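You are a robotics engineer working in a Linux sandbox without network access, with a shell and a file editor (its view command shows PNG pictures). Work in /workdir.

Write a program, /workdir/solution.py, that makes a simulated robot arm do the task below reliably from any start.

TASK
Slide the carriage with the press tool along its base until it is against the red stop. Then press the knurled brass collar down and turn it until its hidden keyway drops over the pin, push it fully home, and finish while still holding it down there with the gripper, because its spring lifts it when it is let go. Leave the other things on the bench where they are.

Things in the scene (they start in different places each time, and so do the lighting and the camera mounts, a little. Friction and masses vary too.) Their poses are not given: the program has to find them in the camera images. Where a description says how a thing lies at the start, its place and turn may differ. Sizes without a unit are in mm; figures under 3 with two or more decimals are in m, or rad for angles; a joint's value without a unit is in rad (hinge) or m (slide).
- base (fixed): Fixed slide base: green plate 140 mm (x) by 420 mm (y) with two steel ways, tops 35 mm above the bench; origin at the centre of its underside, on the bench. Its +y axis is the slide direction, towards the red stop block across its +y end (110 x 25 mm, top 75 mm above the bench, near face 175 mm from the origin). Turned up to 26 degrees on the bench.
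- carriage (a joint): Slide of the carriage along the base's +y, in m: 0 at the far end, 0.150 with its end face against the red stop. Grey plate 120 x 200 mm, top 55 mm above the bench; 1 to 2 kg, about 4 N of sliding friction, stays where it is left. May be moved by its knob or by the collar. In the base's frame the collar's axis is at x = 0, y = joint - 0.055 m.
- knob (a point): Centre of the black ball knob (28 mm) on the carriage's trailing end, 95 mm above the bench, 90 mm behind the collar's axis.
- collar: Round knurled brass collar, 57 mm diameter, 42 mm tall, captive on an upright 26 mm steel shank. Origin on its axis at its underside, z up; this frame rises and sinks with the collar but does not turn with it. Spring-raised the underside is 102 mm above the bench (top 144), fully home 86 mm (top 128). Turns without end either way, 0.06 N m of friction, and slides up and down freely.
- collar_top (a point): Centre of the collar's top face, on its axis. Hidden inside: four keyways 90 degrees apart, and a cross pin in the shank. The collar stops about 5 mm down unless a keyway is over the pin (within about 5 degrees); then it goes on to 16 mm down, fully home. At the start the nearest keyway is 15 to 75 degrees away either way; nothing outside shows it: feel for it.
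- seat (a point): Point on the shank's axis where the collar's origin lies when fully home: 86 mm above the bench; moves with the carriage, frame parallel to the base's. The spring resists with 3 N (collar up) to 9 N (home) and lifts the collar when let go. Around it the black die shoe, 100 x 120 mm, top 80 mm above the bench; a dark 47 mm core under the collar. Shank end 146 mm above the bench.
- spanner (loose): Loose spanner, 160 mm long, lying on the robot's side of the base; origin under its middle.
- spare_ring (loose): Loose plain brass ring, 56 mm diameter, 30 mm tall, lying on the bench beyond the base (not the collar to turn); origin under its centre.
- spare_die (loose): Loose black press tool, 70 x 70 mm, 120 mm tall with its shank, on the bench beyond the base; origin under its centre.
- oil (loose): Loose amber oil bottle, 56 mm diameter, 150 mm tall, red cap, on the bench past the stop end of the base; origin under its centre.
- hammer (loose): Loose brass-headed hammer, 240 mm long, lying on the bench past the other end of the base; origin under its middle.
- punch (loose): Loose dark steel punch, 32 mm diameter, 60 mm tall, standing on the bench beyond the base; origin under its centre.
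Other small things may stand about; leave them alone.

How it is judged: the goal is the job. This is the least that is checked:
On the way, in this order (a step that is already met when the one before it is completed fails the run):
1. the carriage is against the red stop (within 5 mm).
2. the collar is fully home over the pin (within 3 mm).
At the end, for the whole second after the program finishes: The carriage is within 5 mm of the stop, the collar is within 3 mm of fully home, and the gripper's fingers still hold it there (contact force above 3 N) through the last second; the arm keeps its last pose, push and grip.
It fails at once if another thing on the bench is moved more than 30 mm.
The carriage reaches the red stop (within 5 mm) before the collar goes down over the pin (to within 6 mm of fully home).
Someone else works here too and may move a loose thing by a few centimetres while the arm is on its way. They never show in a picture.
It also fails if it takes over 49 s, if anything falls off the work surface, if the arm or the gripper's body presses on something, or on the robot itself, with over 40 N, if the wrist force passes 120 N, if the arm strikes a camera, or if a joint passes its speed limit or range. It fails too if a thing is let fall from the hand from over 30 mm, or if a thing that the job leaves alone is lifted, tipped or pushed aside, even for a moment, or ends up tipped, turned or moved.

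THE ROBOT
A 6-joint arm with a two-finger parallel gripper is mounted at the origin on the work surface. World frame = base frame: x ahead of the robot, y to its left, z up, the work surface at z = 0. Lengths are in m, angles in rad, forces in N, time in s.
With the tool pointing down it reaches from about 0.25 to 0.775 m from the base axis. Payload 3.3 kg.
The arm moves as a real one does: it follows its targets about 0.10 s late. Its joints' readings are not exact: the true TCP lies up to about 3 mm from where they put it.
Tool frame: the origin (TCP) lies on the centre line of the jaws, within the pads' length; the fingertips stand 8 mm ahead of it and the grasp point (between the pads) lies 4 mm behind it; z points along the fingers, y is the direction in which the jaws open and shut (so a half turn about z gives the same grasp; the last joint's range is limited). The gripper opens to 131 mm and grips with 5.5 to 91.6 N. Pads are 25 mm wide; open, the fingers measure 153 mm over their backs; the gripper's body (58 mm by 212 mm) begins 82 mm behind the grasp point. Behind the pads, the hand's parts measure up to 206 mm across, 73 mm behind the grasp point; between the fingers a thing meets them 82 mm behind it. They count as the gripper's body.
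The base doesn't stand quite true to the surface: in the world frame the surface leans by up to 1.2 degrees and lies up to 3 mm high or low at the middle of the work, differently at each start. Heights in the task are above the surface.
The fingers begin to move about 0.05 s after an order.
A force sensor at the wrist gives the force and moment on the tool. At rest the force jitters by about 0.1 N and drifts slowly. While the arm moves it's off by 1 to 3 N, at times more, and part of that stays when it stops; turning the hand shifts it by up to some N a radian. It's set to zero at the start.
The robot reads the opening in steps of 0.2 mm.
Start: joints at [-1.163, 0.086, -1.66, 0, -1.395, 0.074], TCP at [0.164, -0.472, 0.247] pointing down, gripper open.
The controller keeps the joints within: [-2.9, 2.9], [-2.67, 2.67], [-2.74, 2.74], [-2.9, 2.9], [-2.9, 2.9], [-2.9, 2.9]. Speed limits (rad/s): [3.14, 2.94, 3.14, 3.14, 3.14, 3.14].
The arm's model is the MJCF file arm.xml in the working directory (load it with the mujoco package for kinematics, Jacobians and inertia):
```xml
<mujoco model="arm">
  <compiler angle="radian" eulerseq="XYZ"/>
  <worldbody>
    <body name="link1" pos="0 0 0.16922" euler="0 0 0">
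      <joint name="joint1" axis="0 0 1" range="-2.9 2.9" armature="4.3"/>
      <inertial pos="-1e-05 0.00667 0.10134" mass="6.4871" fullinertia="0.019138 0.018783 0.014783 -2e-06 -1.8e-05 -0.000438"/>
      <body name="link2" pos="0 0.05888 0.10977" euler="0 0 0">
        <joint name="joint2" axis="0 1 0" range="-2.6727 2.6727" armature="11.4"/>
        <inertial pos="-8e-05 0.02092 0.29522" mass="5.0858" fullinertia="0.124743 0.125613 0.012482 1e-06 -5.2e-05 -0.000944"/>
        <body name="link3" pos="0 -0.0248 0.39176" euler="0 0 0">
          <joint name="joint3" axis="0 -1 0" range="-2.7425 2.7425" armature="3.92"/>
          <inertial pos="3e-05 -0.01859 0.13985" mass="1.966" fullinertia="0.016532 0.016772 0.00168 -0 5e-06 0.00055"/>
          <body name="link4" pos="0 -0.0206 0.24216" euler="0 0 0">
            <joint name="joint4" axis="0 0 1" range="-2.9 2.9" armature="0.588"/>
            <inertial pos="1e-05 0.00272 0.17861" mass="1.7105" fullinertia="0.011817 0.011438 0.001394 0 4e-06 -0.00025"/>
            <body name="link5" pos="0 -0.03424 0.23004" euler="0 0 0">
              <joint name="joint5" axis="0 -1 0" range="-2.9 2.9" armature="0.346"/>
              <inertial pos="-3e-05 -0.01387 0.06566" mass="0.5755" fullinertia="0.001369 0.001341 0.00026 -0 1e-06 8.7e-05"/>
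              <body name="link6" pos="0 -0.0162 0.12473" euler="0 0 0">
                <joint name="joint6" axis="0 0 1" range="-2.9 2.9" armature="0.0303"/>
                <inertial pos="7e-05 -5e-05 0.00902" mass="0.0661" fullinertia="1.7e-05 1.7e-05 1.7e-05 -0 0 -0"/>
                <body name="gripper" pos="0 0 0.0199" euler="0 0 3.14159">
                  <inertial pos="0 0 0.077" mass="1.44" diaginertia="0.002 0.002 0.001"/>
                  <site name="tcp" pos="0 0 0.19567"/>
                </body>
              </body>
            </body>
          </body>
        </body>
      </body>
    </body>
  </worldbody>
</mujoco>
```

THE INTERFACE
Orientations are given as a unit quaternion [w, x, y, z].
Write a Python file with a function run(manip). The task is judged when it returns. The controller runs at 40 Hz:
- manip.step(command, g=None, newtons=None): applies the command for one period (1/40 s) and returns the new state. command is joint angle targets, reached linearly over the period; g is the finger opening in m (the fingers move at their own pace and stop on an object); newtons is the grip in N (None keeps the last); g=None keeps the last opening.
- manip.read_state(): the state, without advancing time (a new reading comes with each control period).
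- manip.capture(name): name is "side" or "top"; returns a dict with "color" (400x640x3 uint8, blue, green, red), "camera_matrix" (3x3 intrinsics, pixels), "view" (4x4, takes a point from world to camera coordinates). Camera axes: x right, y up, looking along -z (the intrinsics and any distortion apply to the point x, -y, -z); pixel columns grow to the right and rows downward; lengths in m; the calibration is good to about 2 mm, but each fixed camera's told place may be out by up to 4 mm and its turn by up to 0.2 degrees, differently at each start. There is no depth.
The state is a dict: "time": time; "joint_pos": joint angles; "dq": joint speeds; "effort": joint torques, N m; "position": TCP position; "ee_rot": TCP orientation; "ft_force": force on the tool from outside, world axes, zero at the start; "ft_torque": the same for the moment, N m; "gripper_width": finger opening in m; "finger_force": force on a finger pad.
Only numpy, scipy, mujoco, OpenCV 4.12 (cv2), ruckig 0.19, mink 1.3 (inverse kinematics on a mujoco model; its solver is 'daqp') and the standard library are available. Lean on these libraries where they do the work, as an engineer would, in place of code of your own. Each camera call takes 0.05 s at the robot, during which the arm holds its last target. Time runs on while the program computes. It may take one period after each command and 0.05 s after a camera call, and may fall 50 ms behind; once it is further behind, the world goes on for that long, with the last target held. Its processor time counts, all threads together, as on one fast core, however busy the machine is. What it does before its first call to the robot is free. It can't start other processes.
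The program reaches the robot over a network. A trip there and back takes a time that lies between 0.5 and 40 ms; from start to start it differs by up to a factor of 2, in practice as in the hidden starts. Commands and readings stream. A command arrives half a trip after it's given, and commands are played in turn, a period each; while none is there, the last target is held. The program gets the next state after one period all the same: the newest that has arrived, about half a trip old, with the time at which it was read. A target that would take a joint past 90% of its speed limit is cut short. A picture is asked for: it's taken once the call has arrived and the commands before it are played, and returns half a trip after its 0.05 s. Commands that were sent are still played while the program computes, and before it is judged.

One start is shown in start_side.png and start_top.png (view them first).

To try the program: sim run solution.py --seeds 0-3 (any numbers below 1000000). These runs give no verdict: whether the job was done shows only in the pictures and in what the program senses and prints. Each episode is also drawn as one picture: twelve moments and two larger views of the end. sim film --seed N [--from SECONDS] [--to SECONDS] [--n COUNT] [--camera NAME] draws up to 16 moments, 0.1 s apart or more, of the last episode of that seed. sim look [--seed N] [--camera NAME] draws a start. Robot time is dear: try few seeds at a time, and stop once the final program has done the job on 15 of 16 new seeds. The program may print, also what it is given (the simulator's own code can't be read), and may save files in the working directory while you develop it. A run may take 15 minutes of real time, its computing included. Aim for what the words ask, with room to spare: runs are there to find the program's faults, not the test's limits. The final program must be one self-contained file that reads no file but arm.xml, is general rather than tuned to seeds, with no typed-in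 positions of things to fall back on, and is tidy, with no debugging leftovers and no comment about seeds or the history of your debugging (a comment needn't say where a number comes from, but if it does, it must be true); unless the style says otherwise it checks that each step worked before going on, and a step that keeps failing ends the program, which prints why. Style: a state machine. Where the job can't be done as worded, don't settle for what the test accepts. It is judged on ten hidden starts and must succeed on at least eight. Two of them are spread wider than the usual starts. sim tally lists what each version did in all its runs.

View /workdir/start_side.png

View /workdir/start_top.png

```bash
cd /workdir; ls -la; cat arm.xml | head -5; sim --help; nproc; python -V
```

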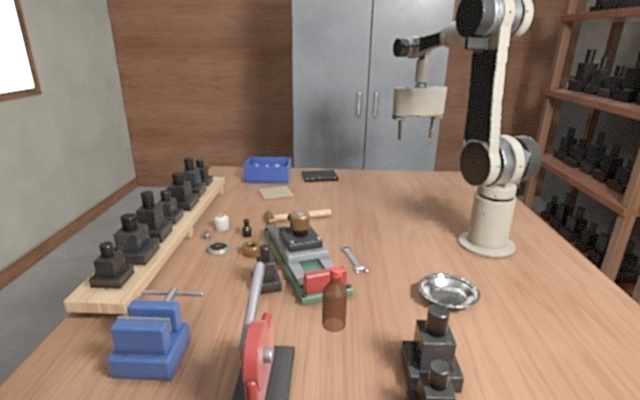

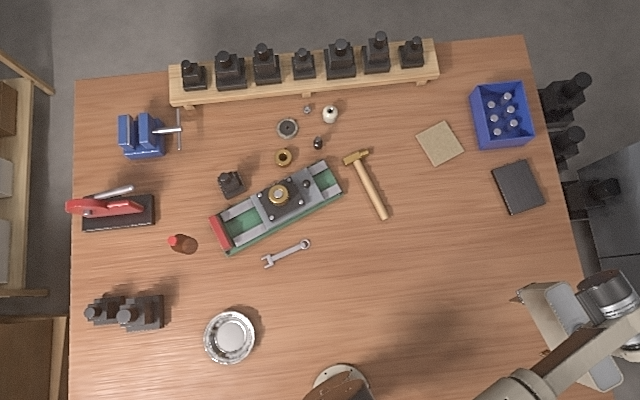

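```text
total 744
drwxr-xr-x  3 agent agent   4096 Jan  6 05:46 .
drwxr-xr-x 23 root  root    4096 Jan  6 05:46 ..
-rw-r--r--  1 agent agent   2087 Jan  1  1970 arm.xml
drwxr-xr-x  2 agent agent   4096 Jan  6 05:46 pics
-rw-r--r--  1 agent agent 362823 Jan  1  1970 start_side.png
-rw-r--r--  1 agent agent 379117 Jan  1  1970 start_top.png
<mujoco model="arm">
  <compiler angle="radian" eulerseq="XYZ"/>
  <worldbody>
    <body name="link1" pos="0 0 0.16922" euler="0 0 0">
      <joint name="joint1" axis="0 0 1" range="-2.9 2.9" armature="4.3"/>
usage: sim [-h] {run,look,film,tally} ...

positional arguments:
  {run,look,film,tally}

options:
  -h, --help            show this help message and exit
4
Python 3.13.15
```

```bash
cd /workdir; sim run --help; sim look --help; sim film --help; sim tally; ls pics
cat > grab.py <<'E'
import numpy as np, pickle, os, time
def run(manip):
    s=manip.read_state()
    d={n:[manip.capture(n) for _ in range(2)] for n in ('top','side')}
    i=0
    while os.path.exists(f'data/g{i}.pkl'): i+=1
    pickle.dump(d,open(f'data/g{i}.pkl','wb'))
    print(i,s)
    for n in d: print(n,{k:v for k,v in d[n][0].items() if k!='color'})
E
mkdir -p data; time sim run grab.py --seeds 0-1
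```

```text
usage: sim run [-h] [--seeds SEEDS] [--film] program

positional arguments:
  program

options:
  -h, --help     show this help message and exit
  --seeds SEEDS
  --film
usage: sim look [-h] [--seed SEED] [--camera CAMERA]

options:
  -h, --help       show this help message and exit
  --seed SEED
  --camera CAMERA
usage: sim film [-h] [--seed SEED] [--from START] [--to STOP] [--n N]
                [--camera CAMERA]

options:
  -h, --help       show this help message and exit
  --seed SEED
  --from START
  --to STOP
  --n N
  --camera CAMERA
no runs yet
seed 0: ran (1.55 s)
  peaks (forces smoothed over 0.04 s; joint_speed as a share of its limit): {'wrist_N': 0.02, 'joint_speed': 0.0}
  printed:
    1 {'time': 0.0, 'joint_pos': array([-1.16299834e+00,  8.64901288e-02, -1.66078804e+00,  1.11864382e-04,
           -1.39520560e+00,  7.39967728e-02]), 'dq': array([ 4.43192952e-04, -3.06324318e-04, -6.78521245e-04, -7.75403699e-04,
           -1.20383686e-03,  6.39965306e-05]), 'effort': array([-1.19267048e-01, -2.20010698e+01,  2.31142977e+01, -9.69103388e-01,
            3.86760237e-02,  4.31581955e-03]), 'position': array([ 0.16376612, -0.47217468,  0.2460774 ]), 'ee_rot': array([-2.77897878e-04,  8.14744750e-01, -5.79819620e-01, -3.52597078e-04]), 'ft_force': array([0., 0., 0.]), 'ft_torque': array([-6.58274861e-05, -9.26213760e-04,  5.60276336e-04]), 'finger_force': 0.0, 'gripper_width': 0.131104}
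    top {'camera_matrix': array([[385.70560737,   0.        , 322.99697622],
           [  0.        , 385.70560737, 206.21738605],
           [  0.        ,   0.        ,   1.        ]]), 'view': array([[-0.02286856, -0.99965118, -0.01321131,  0.01153324],
           [ 0.97452185, -0.0252391 ,  0.22286802, -0.57528046],
           [-0.22312372, -0.00777804,  0.9747591 , -1.12323814],
           [ 0.        ,  0.        ,  0.        ,  1.        ]])}
    side {'camera_matrix': array([[408.15912797,   0.        , 317.30865682],
           [  0.        , 408.15912797, 206.85923025],
           [  0.        ,   0.        ,   1.        ]]), 'view': array([[-0.99865601, -0.04884129,  0.01734101,  0.56561303],
           [ 0.03511754, -0.39159119,  0.91946892, -0.12041199],
           [-0.03811746,  0.91884213,  0.39278008, -1.28698279],
           [ 0.        ,  0.        ,  0.        ,  1.        ]])}
seed 1: ran (1.56 s)
  peaks (forces smoothed over 0.04 s; joint_speed as a share of its limit): {'wrist_N': 0.04, 'joint_speed': 0.0}
  printed:
    0 {'time': 0.0, 'joint_pos': array([-1.16300704e+00,  8.64931297e-02, -1.66079177e+00,  1.02526779e-04,
           -1.39520311e+00,  7.40005103e-02]), 'dq': array([-0.00019038,  0.00021635, -0.00048871,  0.00011725,  0.0006843 ,
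            0.00106006]), 'effort': array([ 3.45917171e-01, -2.82854970e+01,  1.91384517e+01, -8.98272594e-01,
            3.32382886e-02,  9.92480164e-03]), 'position': array([ 0.16375884, -0.47217666,  0.24607463]), 'ee_rot': array([-2.75065502e-04,  8.14741617e-01, -5.79824020e-01, -3.56791751e-04]), 'ft_force': array([0., 0., 0.]), 'ft_torque': array([0.01073534, 0.00715648, 0.0040452 ]), 'finger_force': 0.0, 'gripper_width': 0.131104}
    top {'camera_matrix': array([[385.70560737,   0.        , 322.99697622],
           [  0.        , 385.70560737, 206.21738605],
           [  0.        ,   0.        ,   1.        ]]), 'view': array([[-0.03888833, -0.99922037, -0.00680843,  0.03382319],
           [ 0.97590969, -0.0394432 ,  0.21457983, -0.57498988],
           [-0.21468109,  0.00170024,  0.97668272, -1.15058747],
           [ 0.        ,  0.        ,  0.        ,  1.        ]])}
    side {'camera_matrix': array([[408.15912797,   0.        , 317.30865682],
           [  0.        , 408.15912797, 206.85923025],
           [  0.        ,   0.        ,   1.        ]]), 'view': array([[-0.9995648 , -0.02915982, -0.00446205,  0.56636002],
           [ 0.00727523, -0.3902683 ,  0.92067243, -0.0976713 ],
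           [-0.02858804,  0.92023929,  0.3903106 , -1.31105981],
           [ 0.        ,  0.        ,  0.        ,  1.        ]])}
2 run

real	0m5.480s
user	0m0.021s
sys	0m0.017s
```

```bash
cd /workdir; sim look --seed 2; sim look --seed 2 --camera top; ls pics; sed -i 's/    print(i,s)/    print(i)/; /for n in d/d' grab.py; sim run grab.py --seeds 2-13 | grep -v peaks | tr '\n' ' '
cat > mont.py <<'E'
import pickle,cv2,numpy as np,glob
N=len(glob.glob('data/g*.pkl'))
for cam,(x0,x1,y0,y1) in dict(top=(160,440,110,300),side=(180,460,170,360)).items():
    ims=[]
    for i in range(12):
        d=pickle.load(open(f'data/g{i}.pkl','rb'))
        im=cv2.resize(d[cam][0]['color'][y0:y1,x0:x1],None,fx=2,fy=2,interpolation=cv2.INTER_CUBIC)
        cv2.putText(im,str(i),(5,20),0,.7,(255,255,255),2); ims.append(im)
    cv2.imwrite(f'm_{cam}.png',np.vstack([np.hstack(ims[r*3:r*3+3]) for r in range(4)]))
E
python mont.py
```

View /workdir/m_top.png

View /workdir/m_side.png

```text
picture: /workdir/pics/look_1.png
picture: /workdir/pics/look_2.png
look_1.png
look_2.png
seed 2: ran (1.57 s)   printed:     2 seed 3: ran (1.56 s)   printed:     4 seed 4: ran (1.57 s)   printed:     5 seed 5: ran (1.57 s)   printed:     3 seed 6: ran (1.55 s)   printed:     6 seed 7: ran (1.54 s)   printed:     8 seed 8: ran (1.57 s)   printed:     7 seed 9: ran (1.55 s)   printed:     9 seed 10: ran (1.57 s)   printed:     10 seed 11: ran (1.56 s)   printed:     12 seed 12: ran (1.56 s)   printed:     11 seed 13: ran (1.54 s)   printed:     13 12 run
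```

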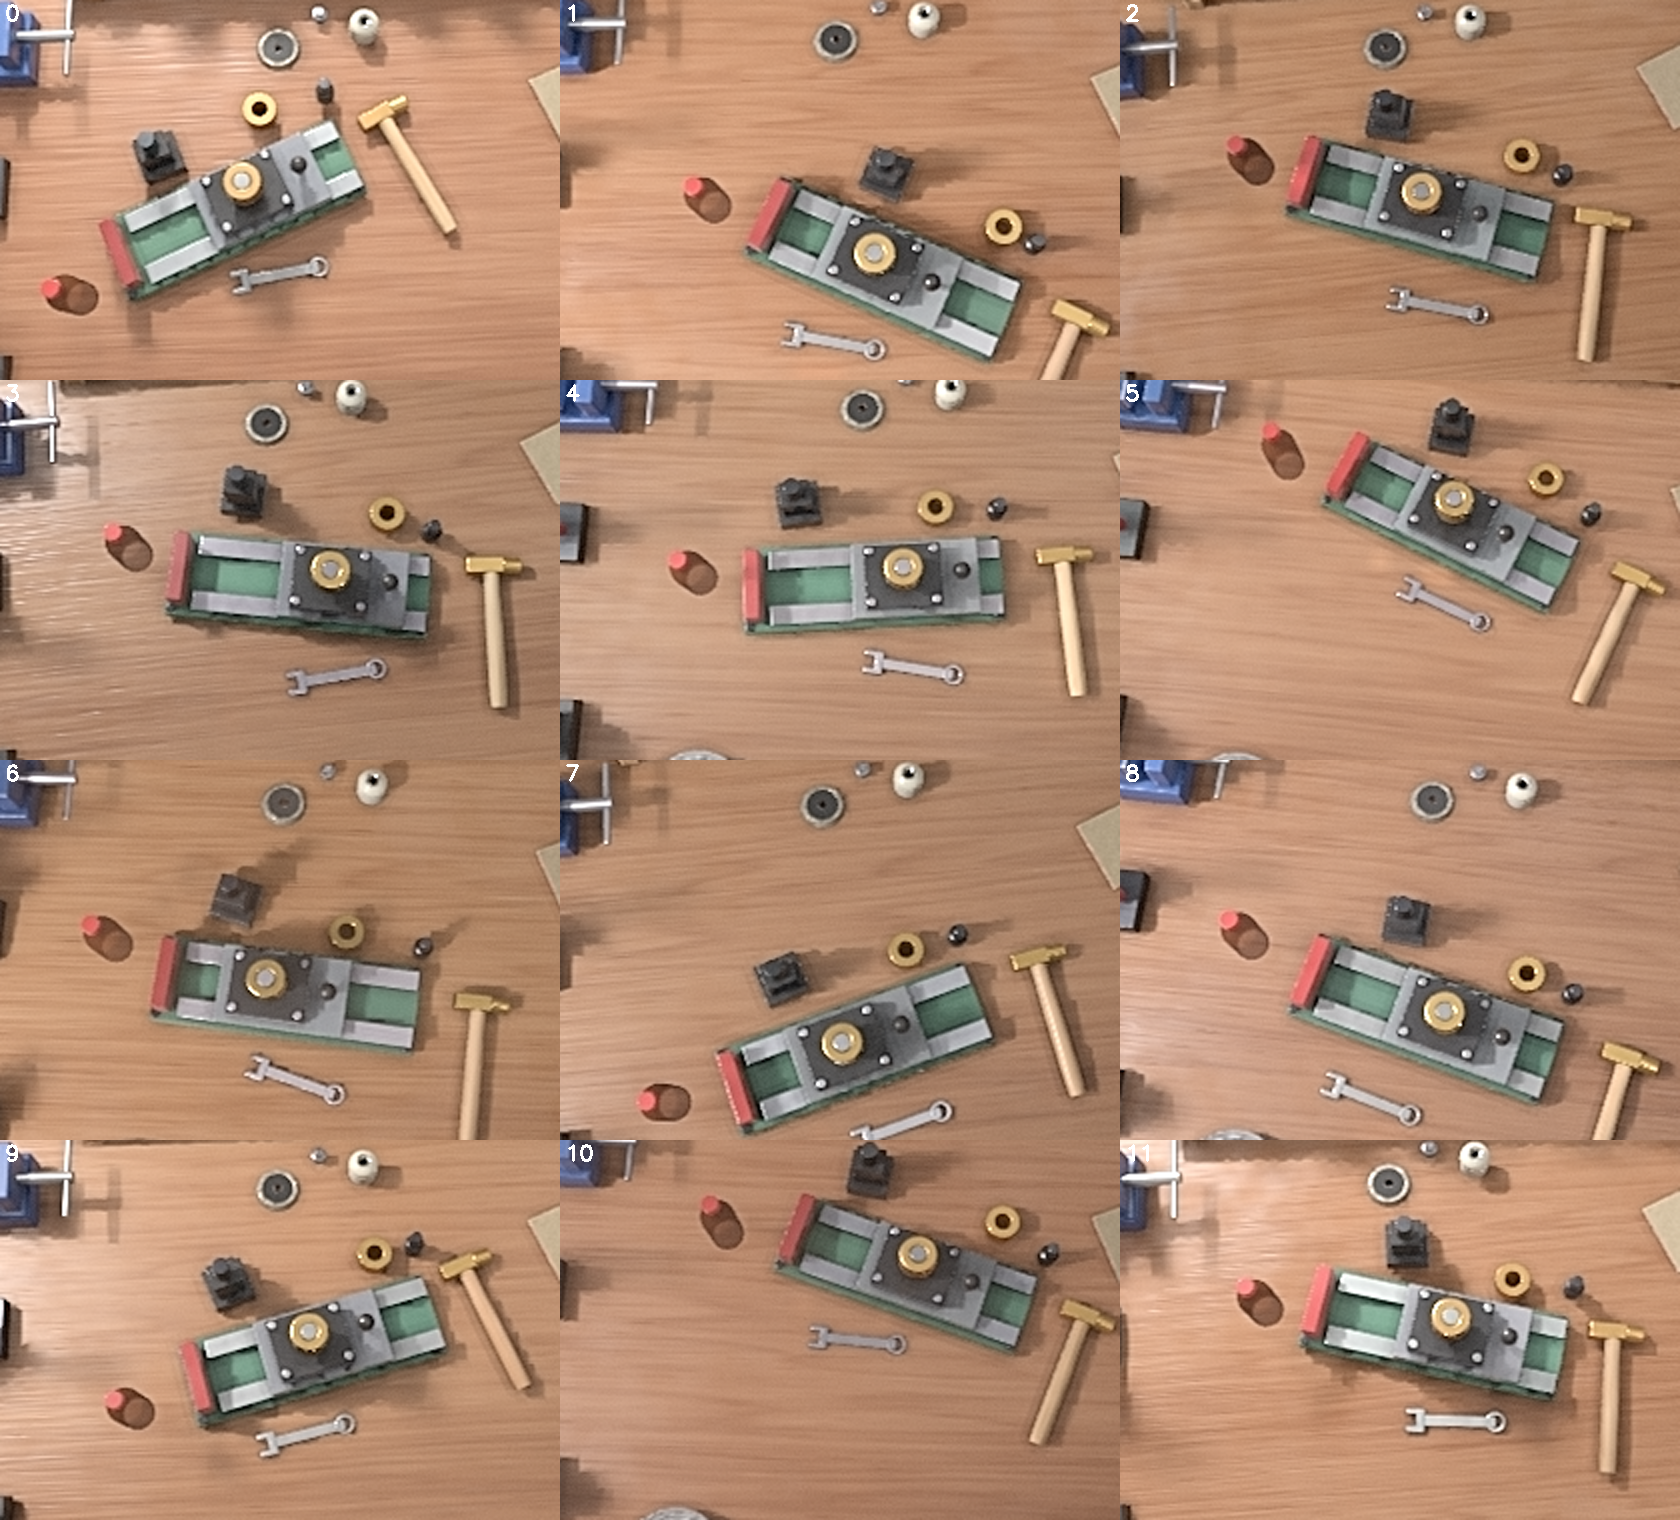

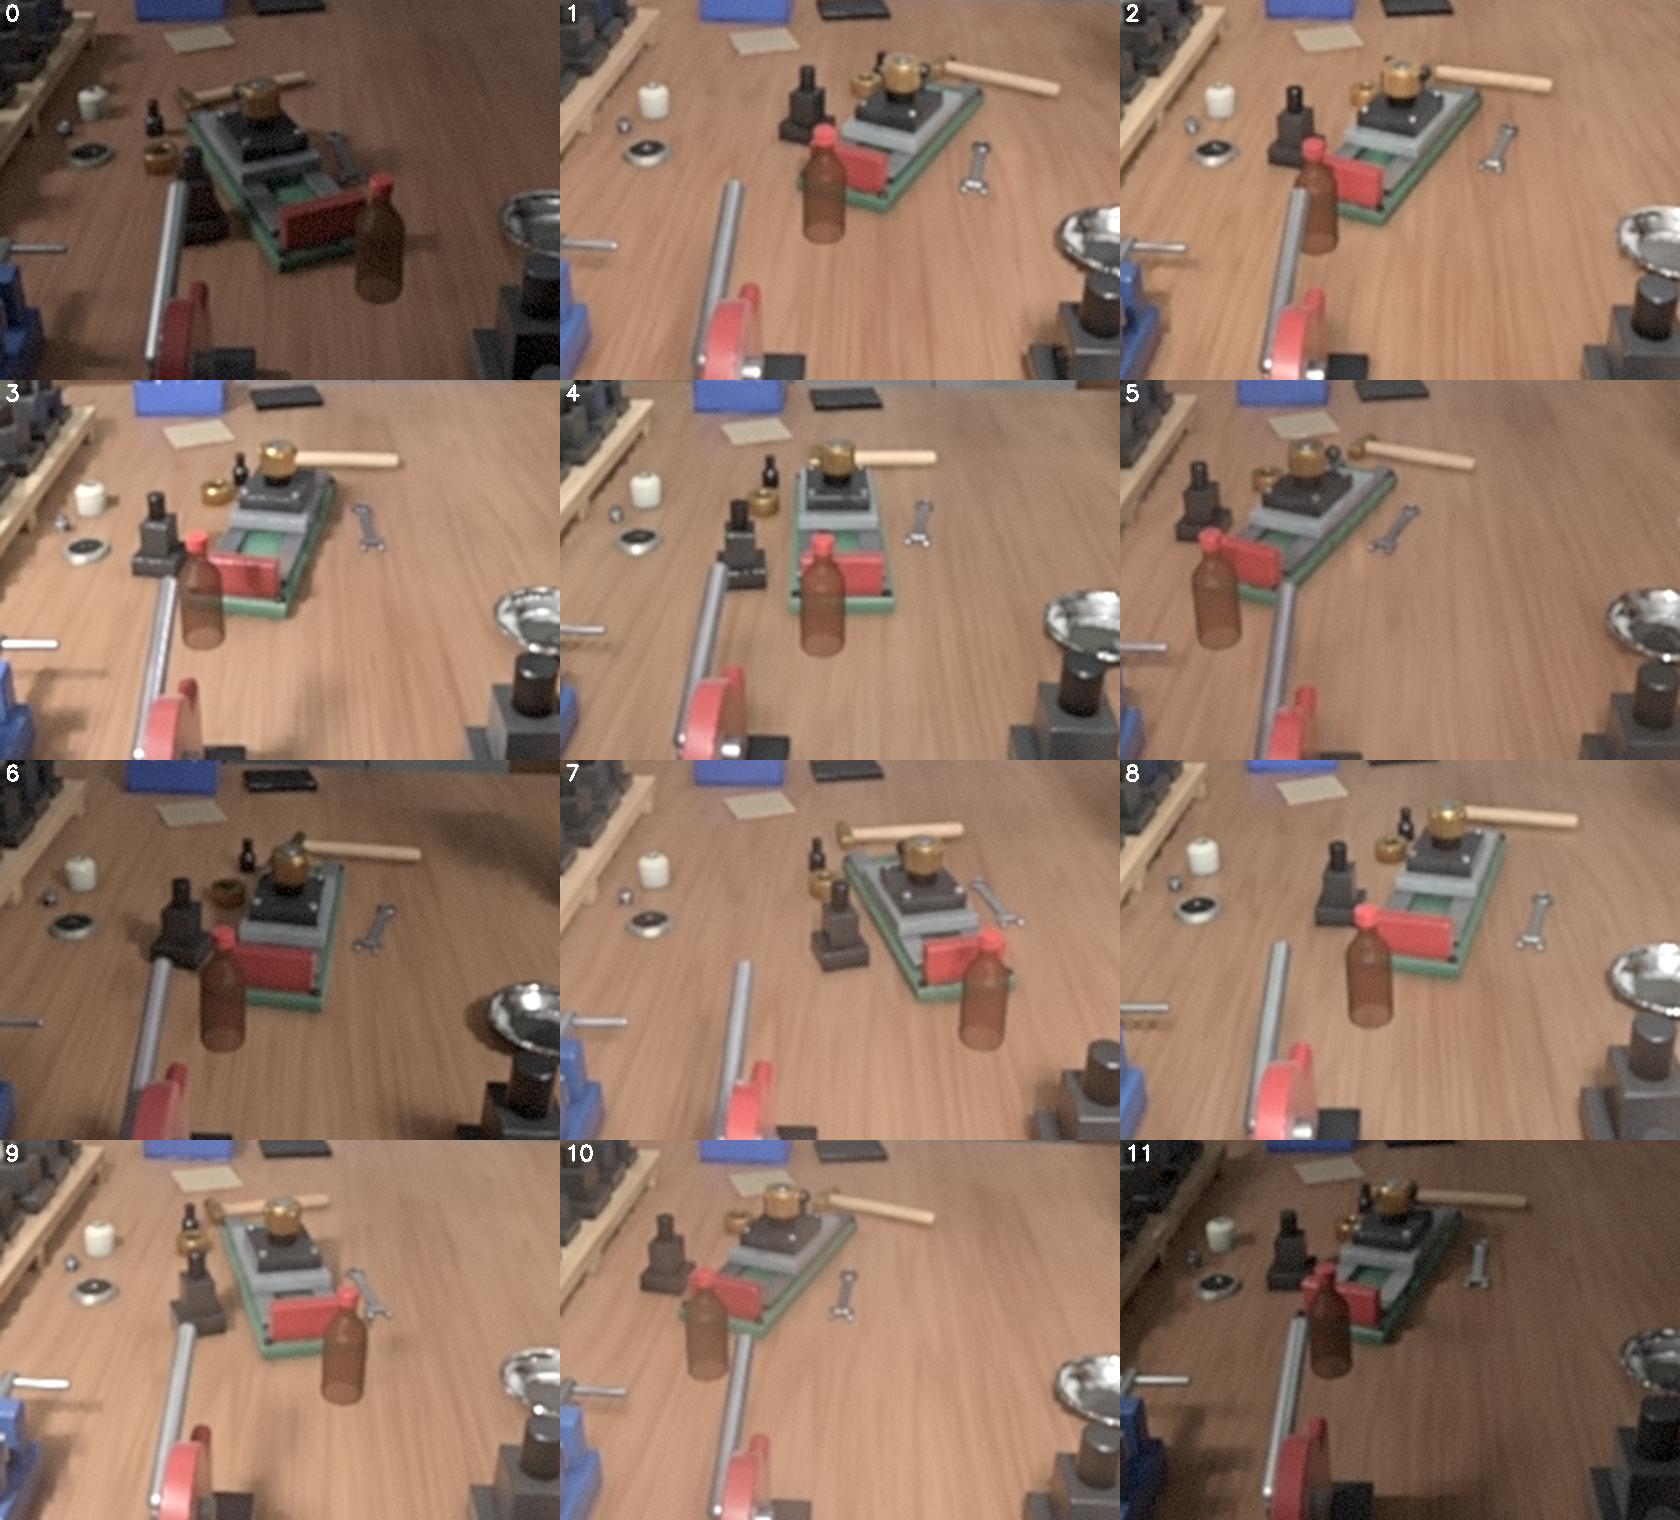

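```bash
cd /workdir; cat > rect.py <<'E'
import pickle,cv2,numpy as np
def plan(shot,z,x0=.25,x1=.85,y0=-.35,y1=.35,res=.002):
    K,V=shot['camera_matrix'],shot['view']
    P=K@np.diag([1,-1,-1])@V[:3]
    H=P@np.array([[0,-res,x1],[-res,0,y1],[0,0,z],[0,0,1]])
    return cv2.warpPerspective(shot['color'],H,(int((y1-y0)/res),int((x1-x0)/res)),flags=cv2.INTER_CUBIC|cv2.WARP_INVERSE_MAP)
rows=[]
for i in (0,3,6,9,11):
    d=pickle.load(open(f'data/g{i}.pkl','rb'))
    im=plan(d['top'][0],.144)
    b,g,r=np.moveaxis(im.astype(float),2,0); s=b+g+r+30
    f=[(g-r)/s*1500+128,(r-2*g+b)/s*500+60,(g-b)/s*1000]
    rows.append(np.hstack([im]+[cv2.cvtColor(np.clip(x,0,255).astype('u1'),cv2.COLOR_GRAY2BGR) for x in f]))
cv2.imwrite('r.png',np.vstack(rows))
d=pickle.load(open(f'data/g4.pkl','rb'))
cv2.imwrite('z.png',plan(d['top'][0],.035,.4,.7,-.3,.3,.0005))
E
python rect.py
```

View /workdir/r.png

View /workdir/z.png

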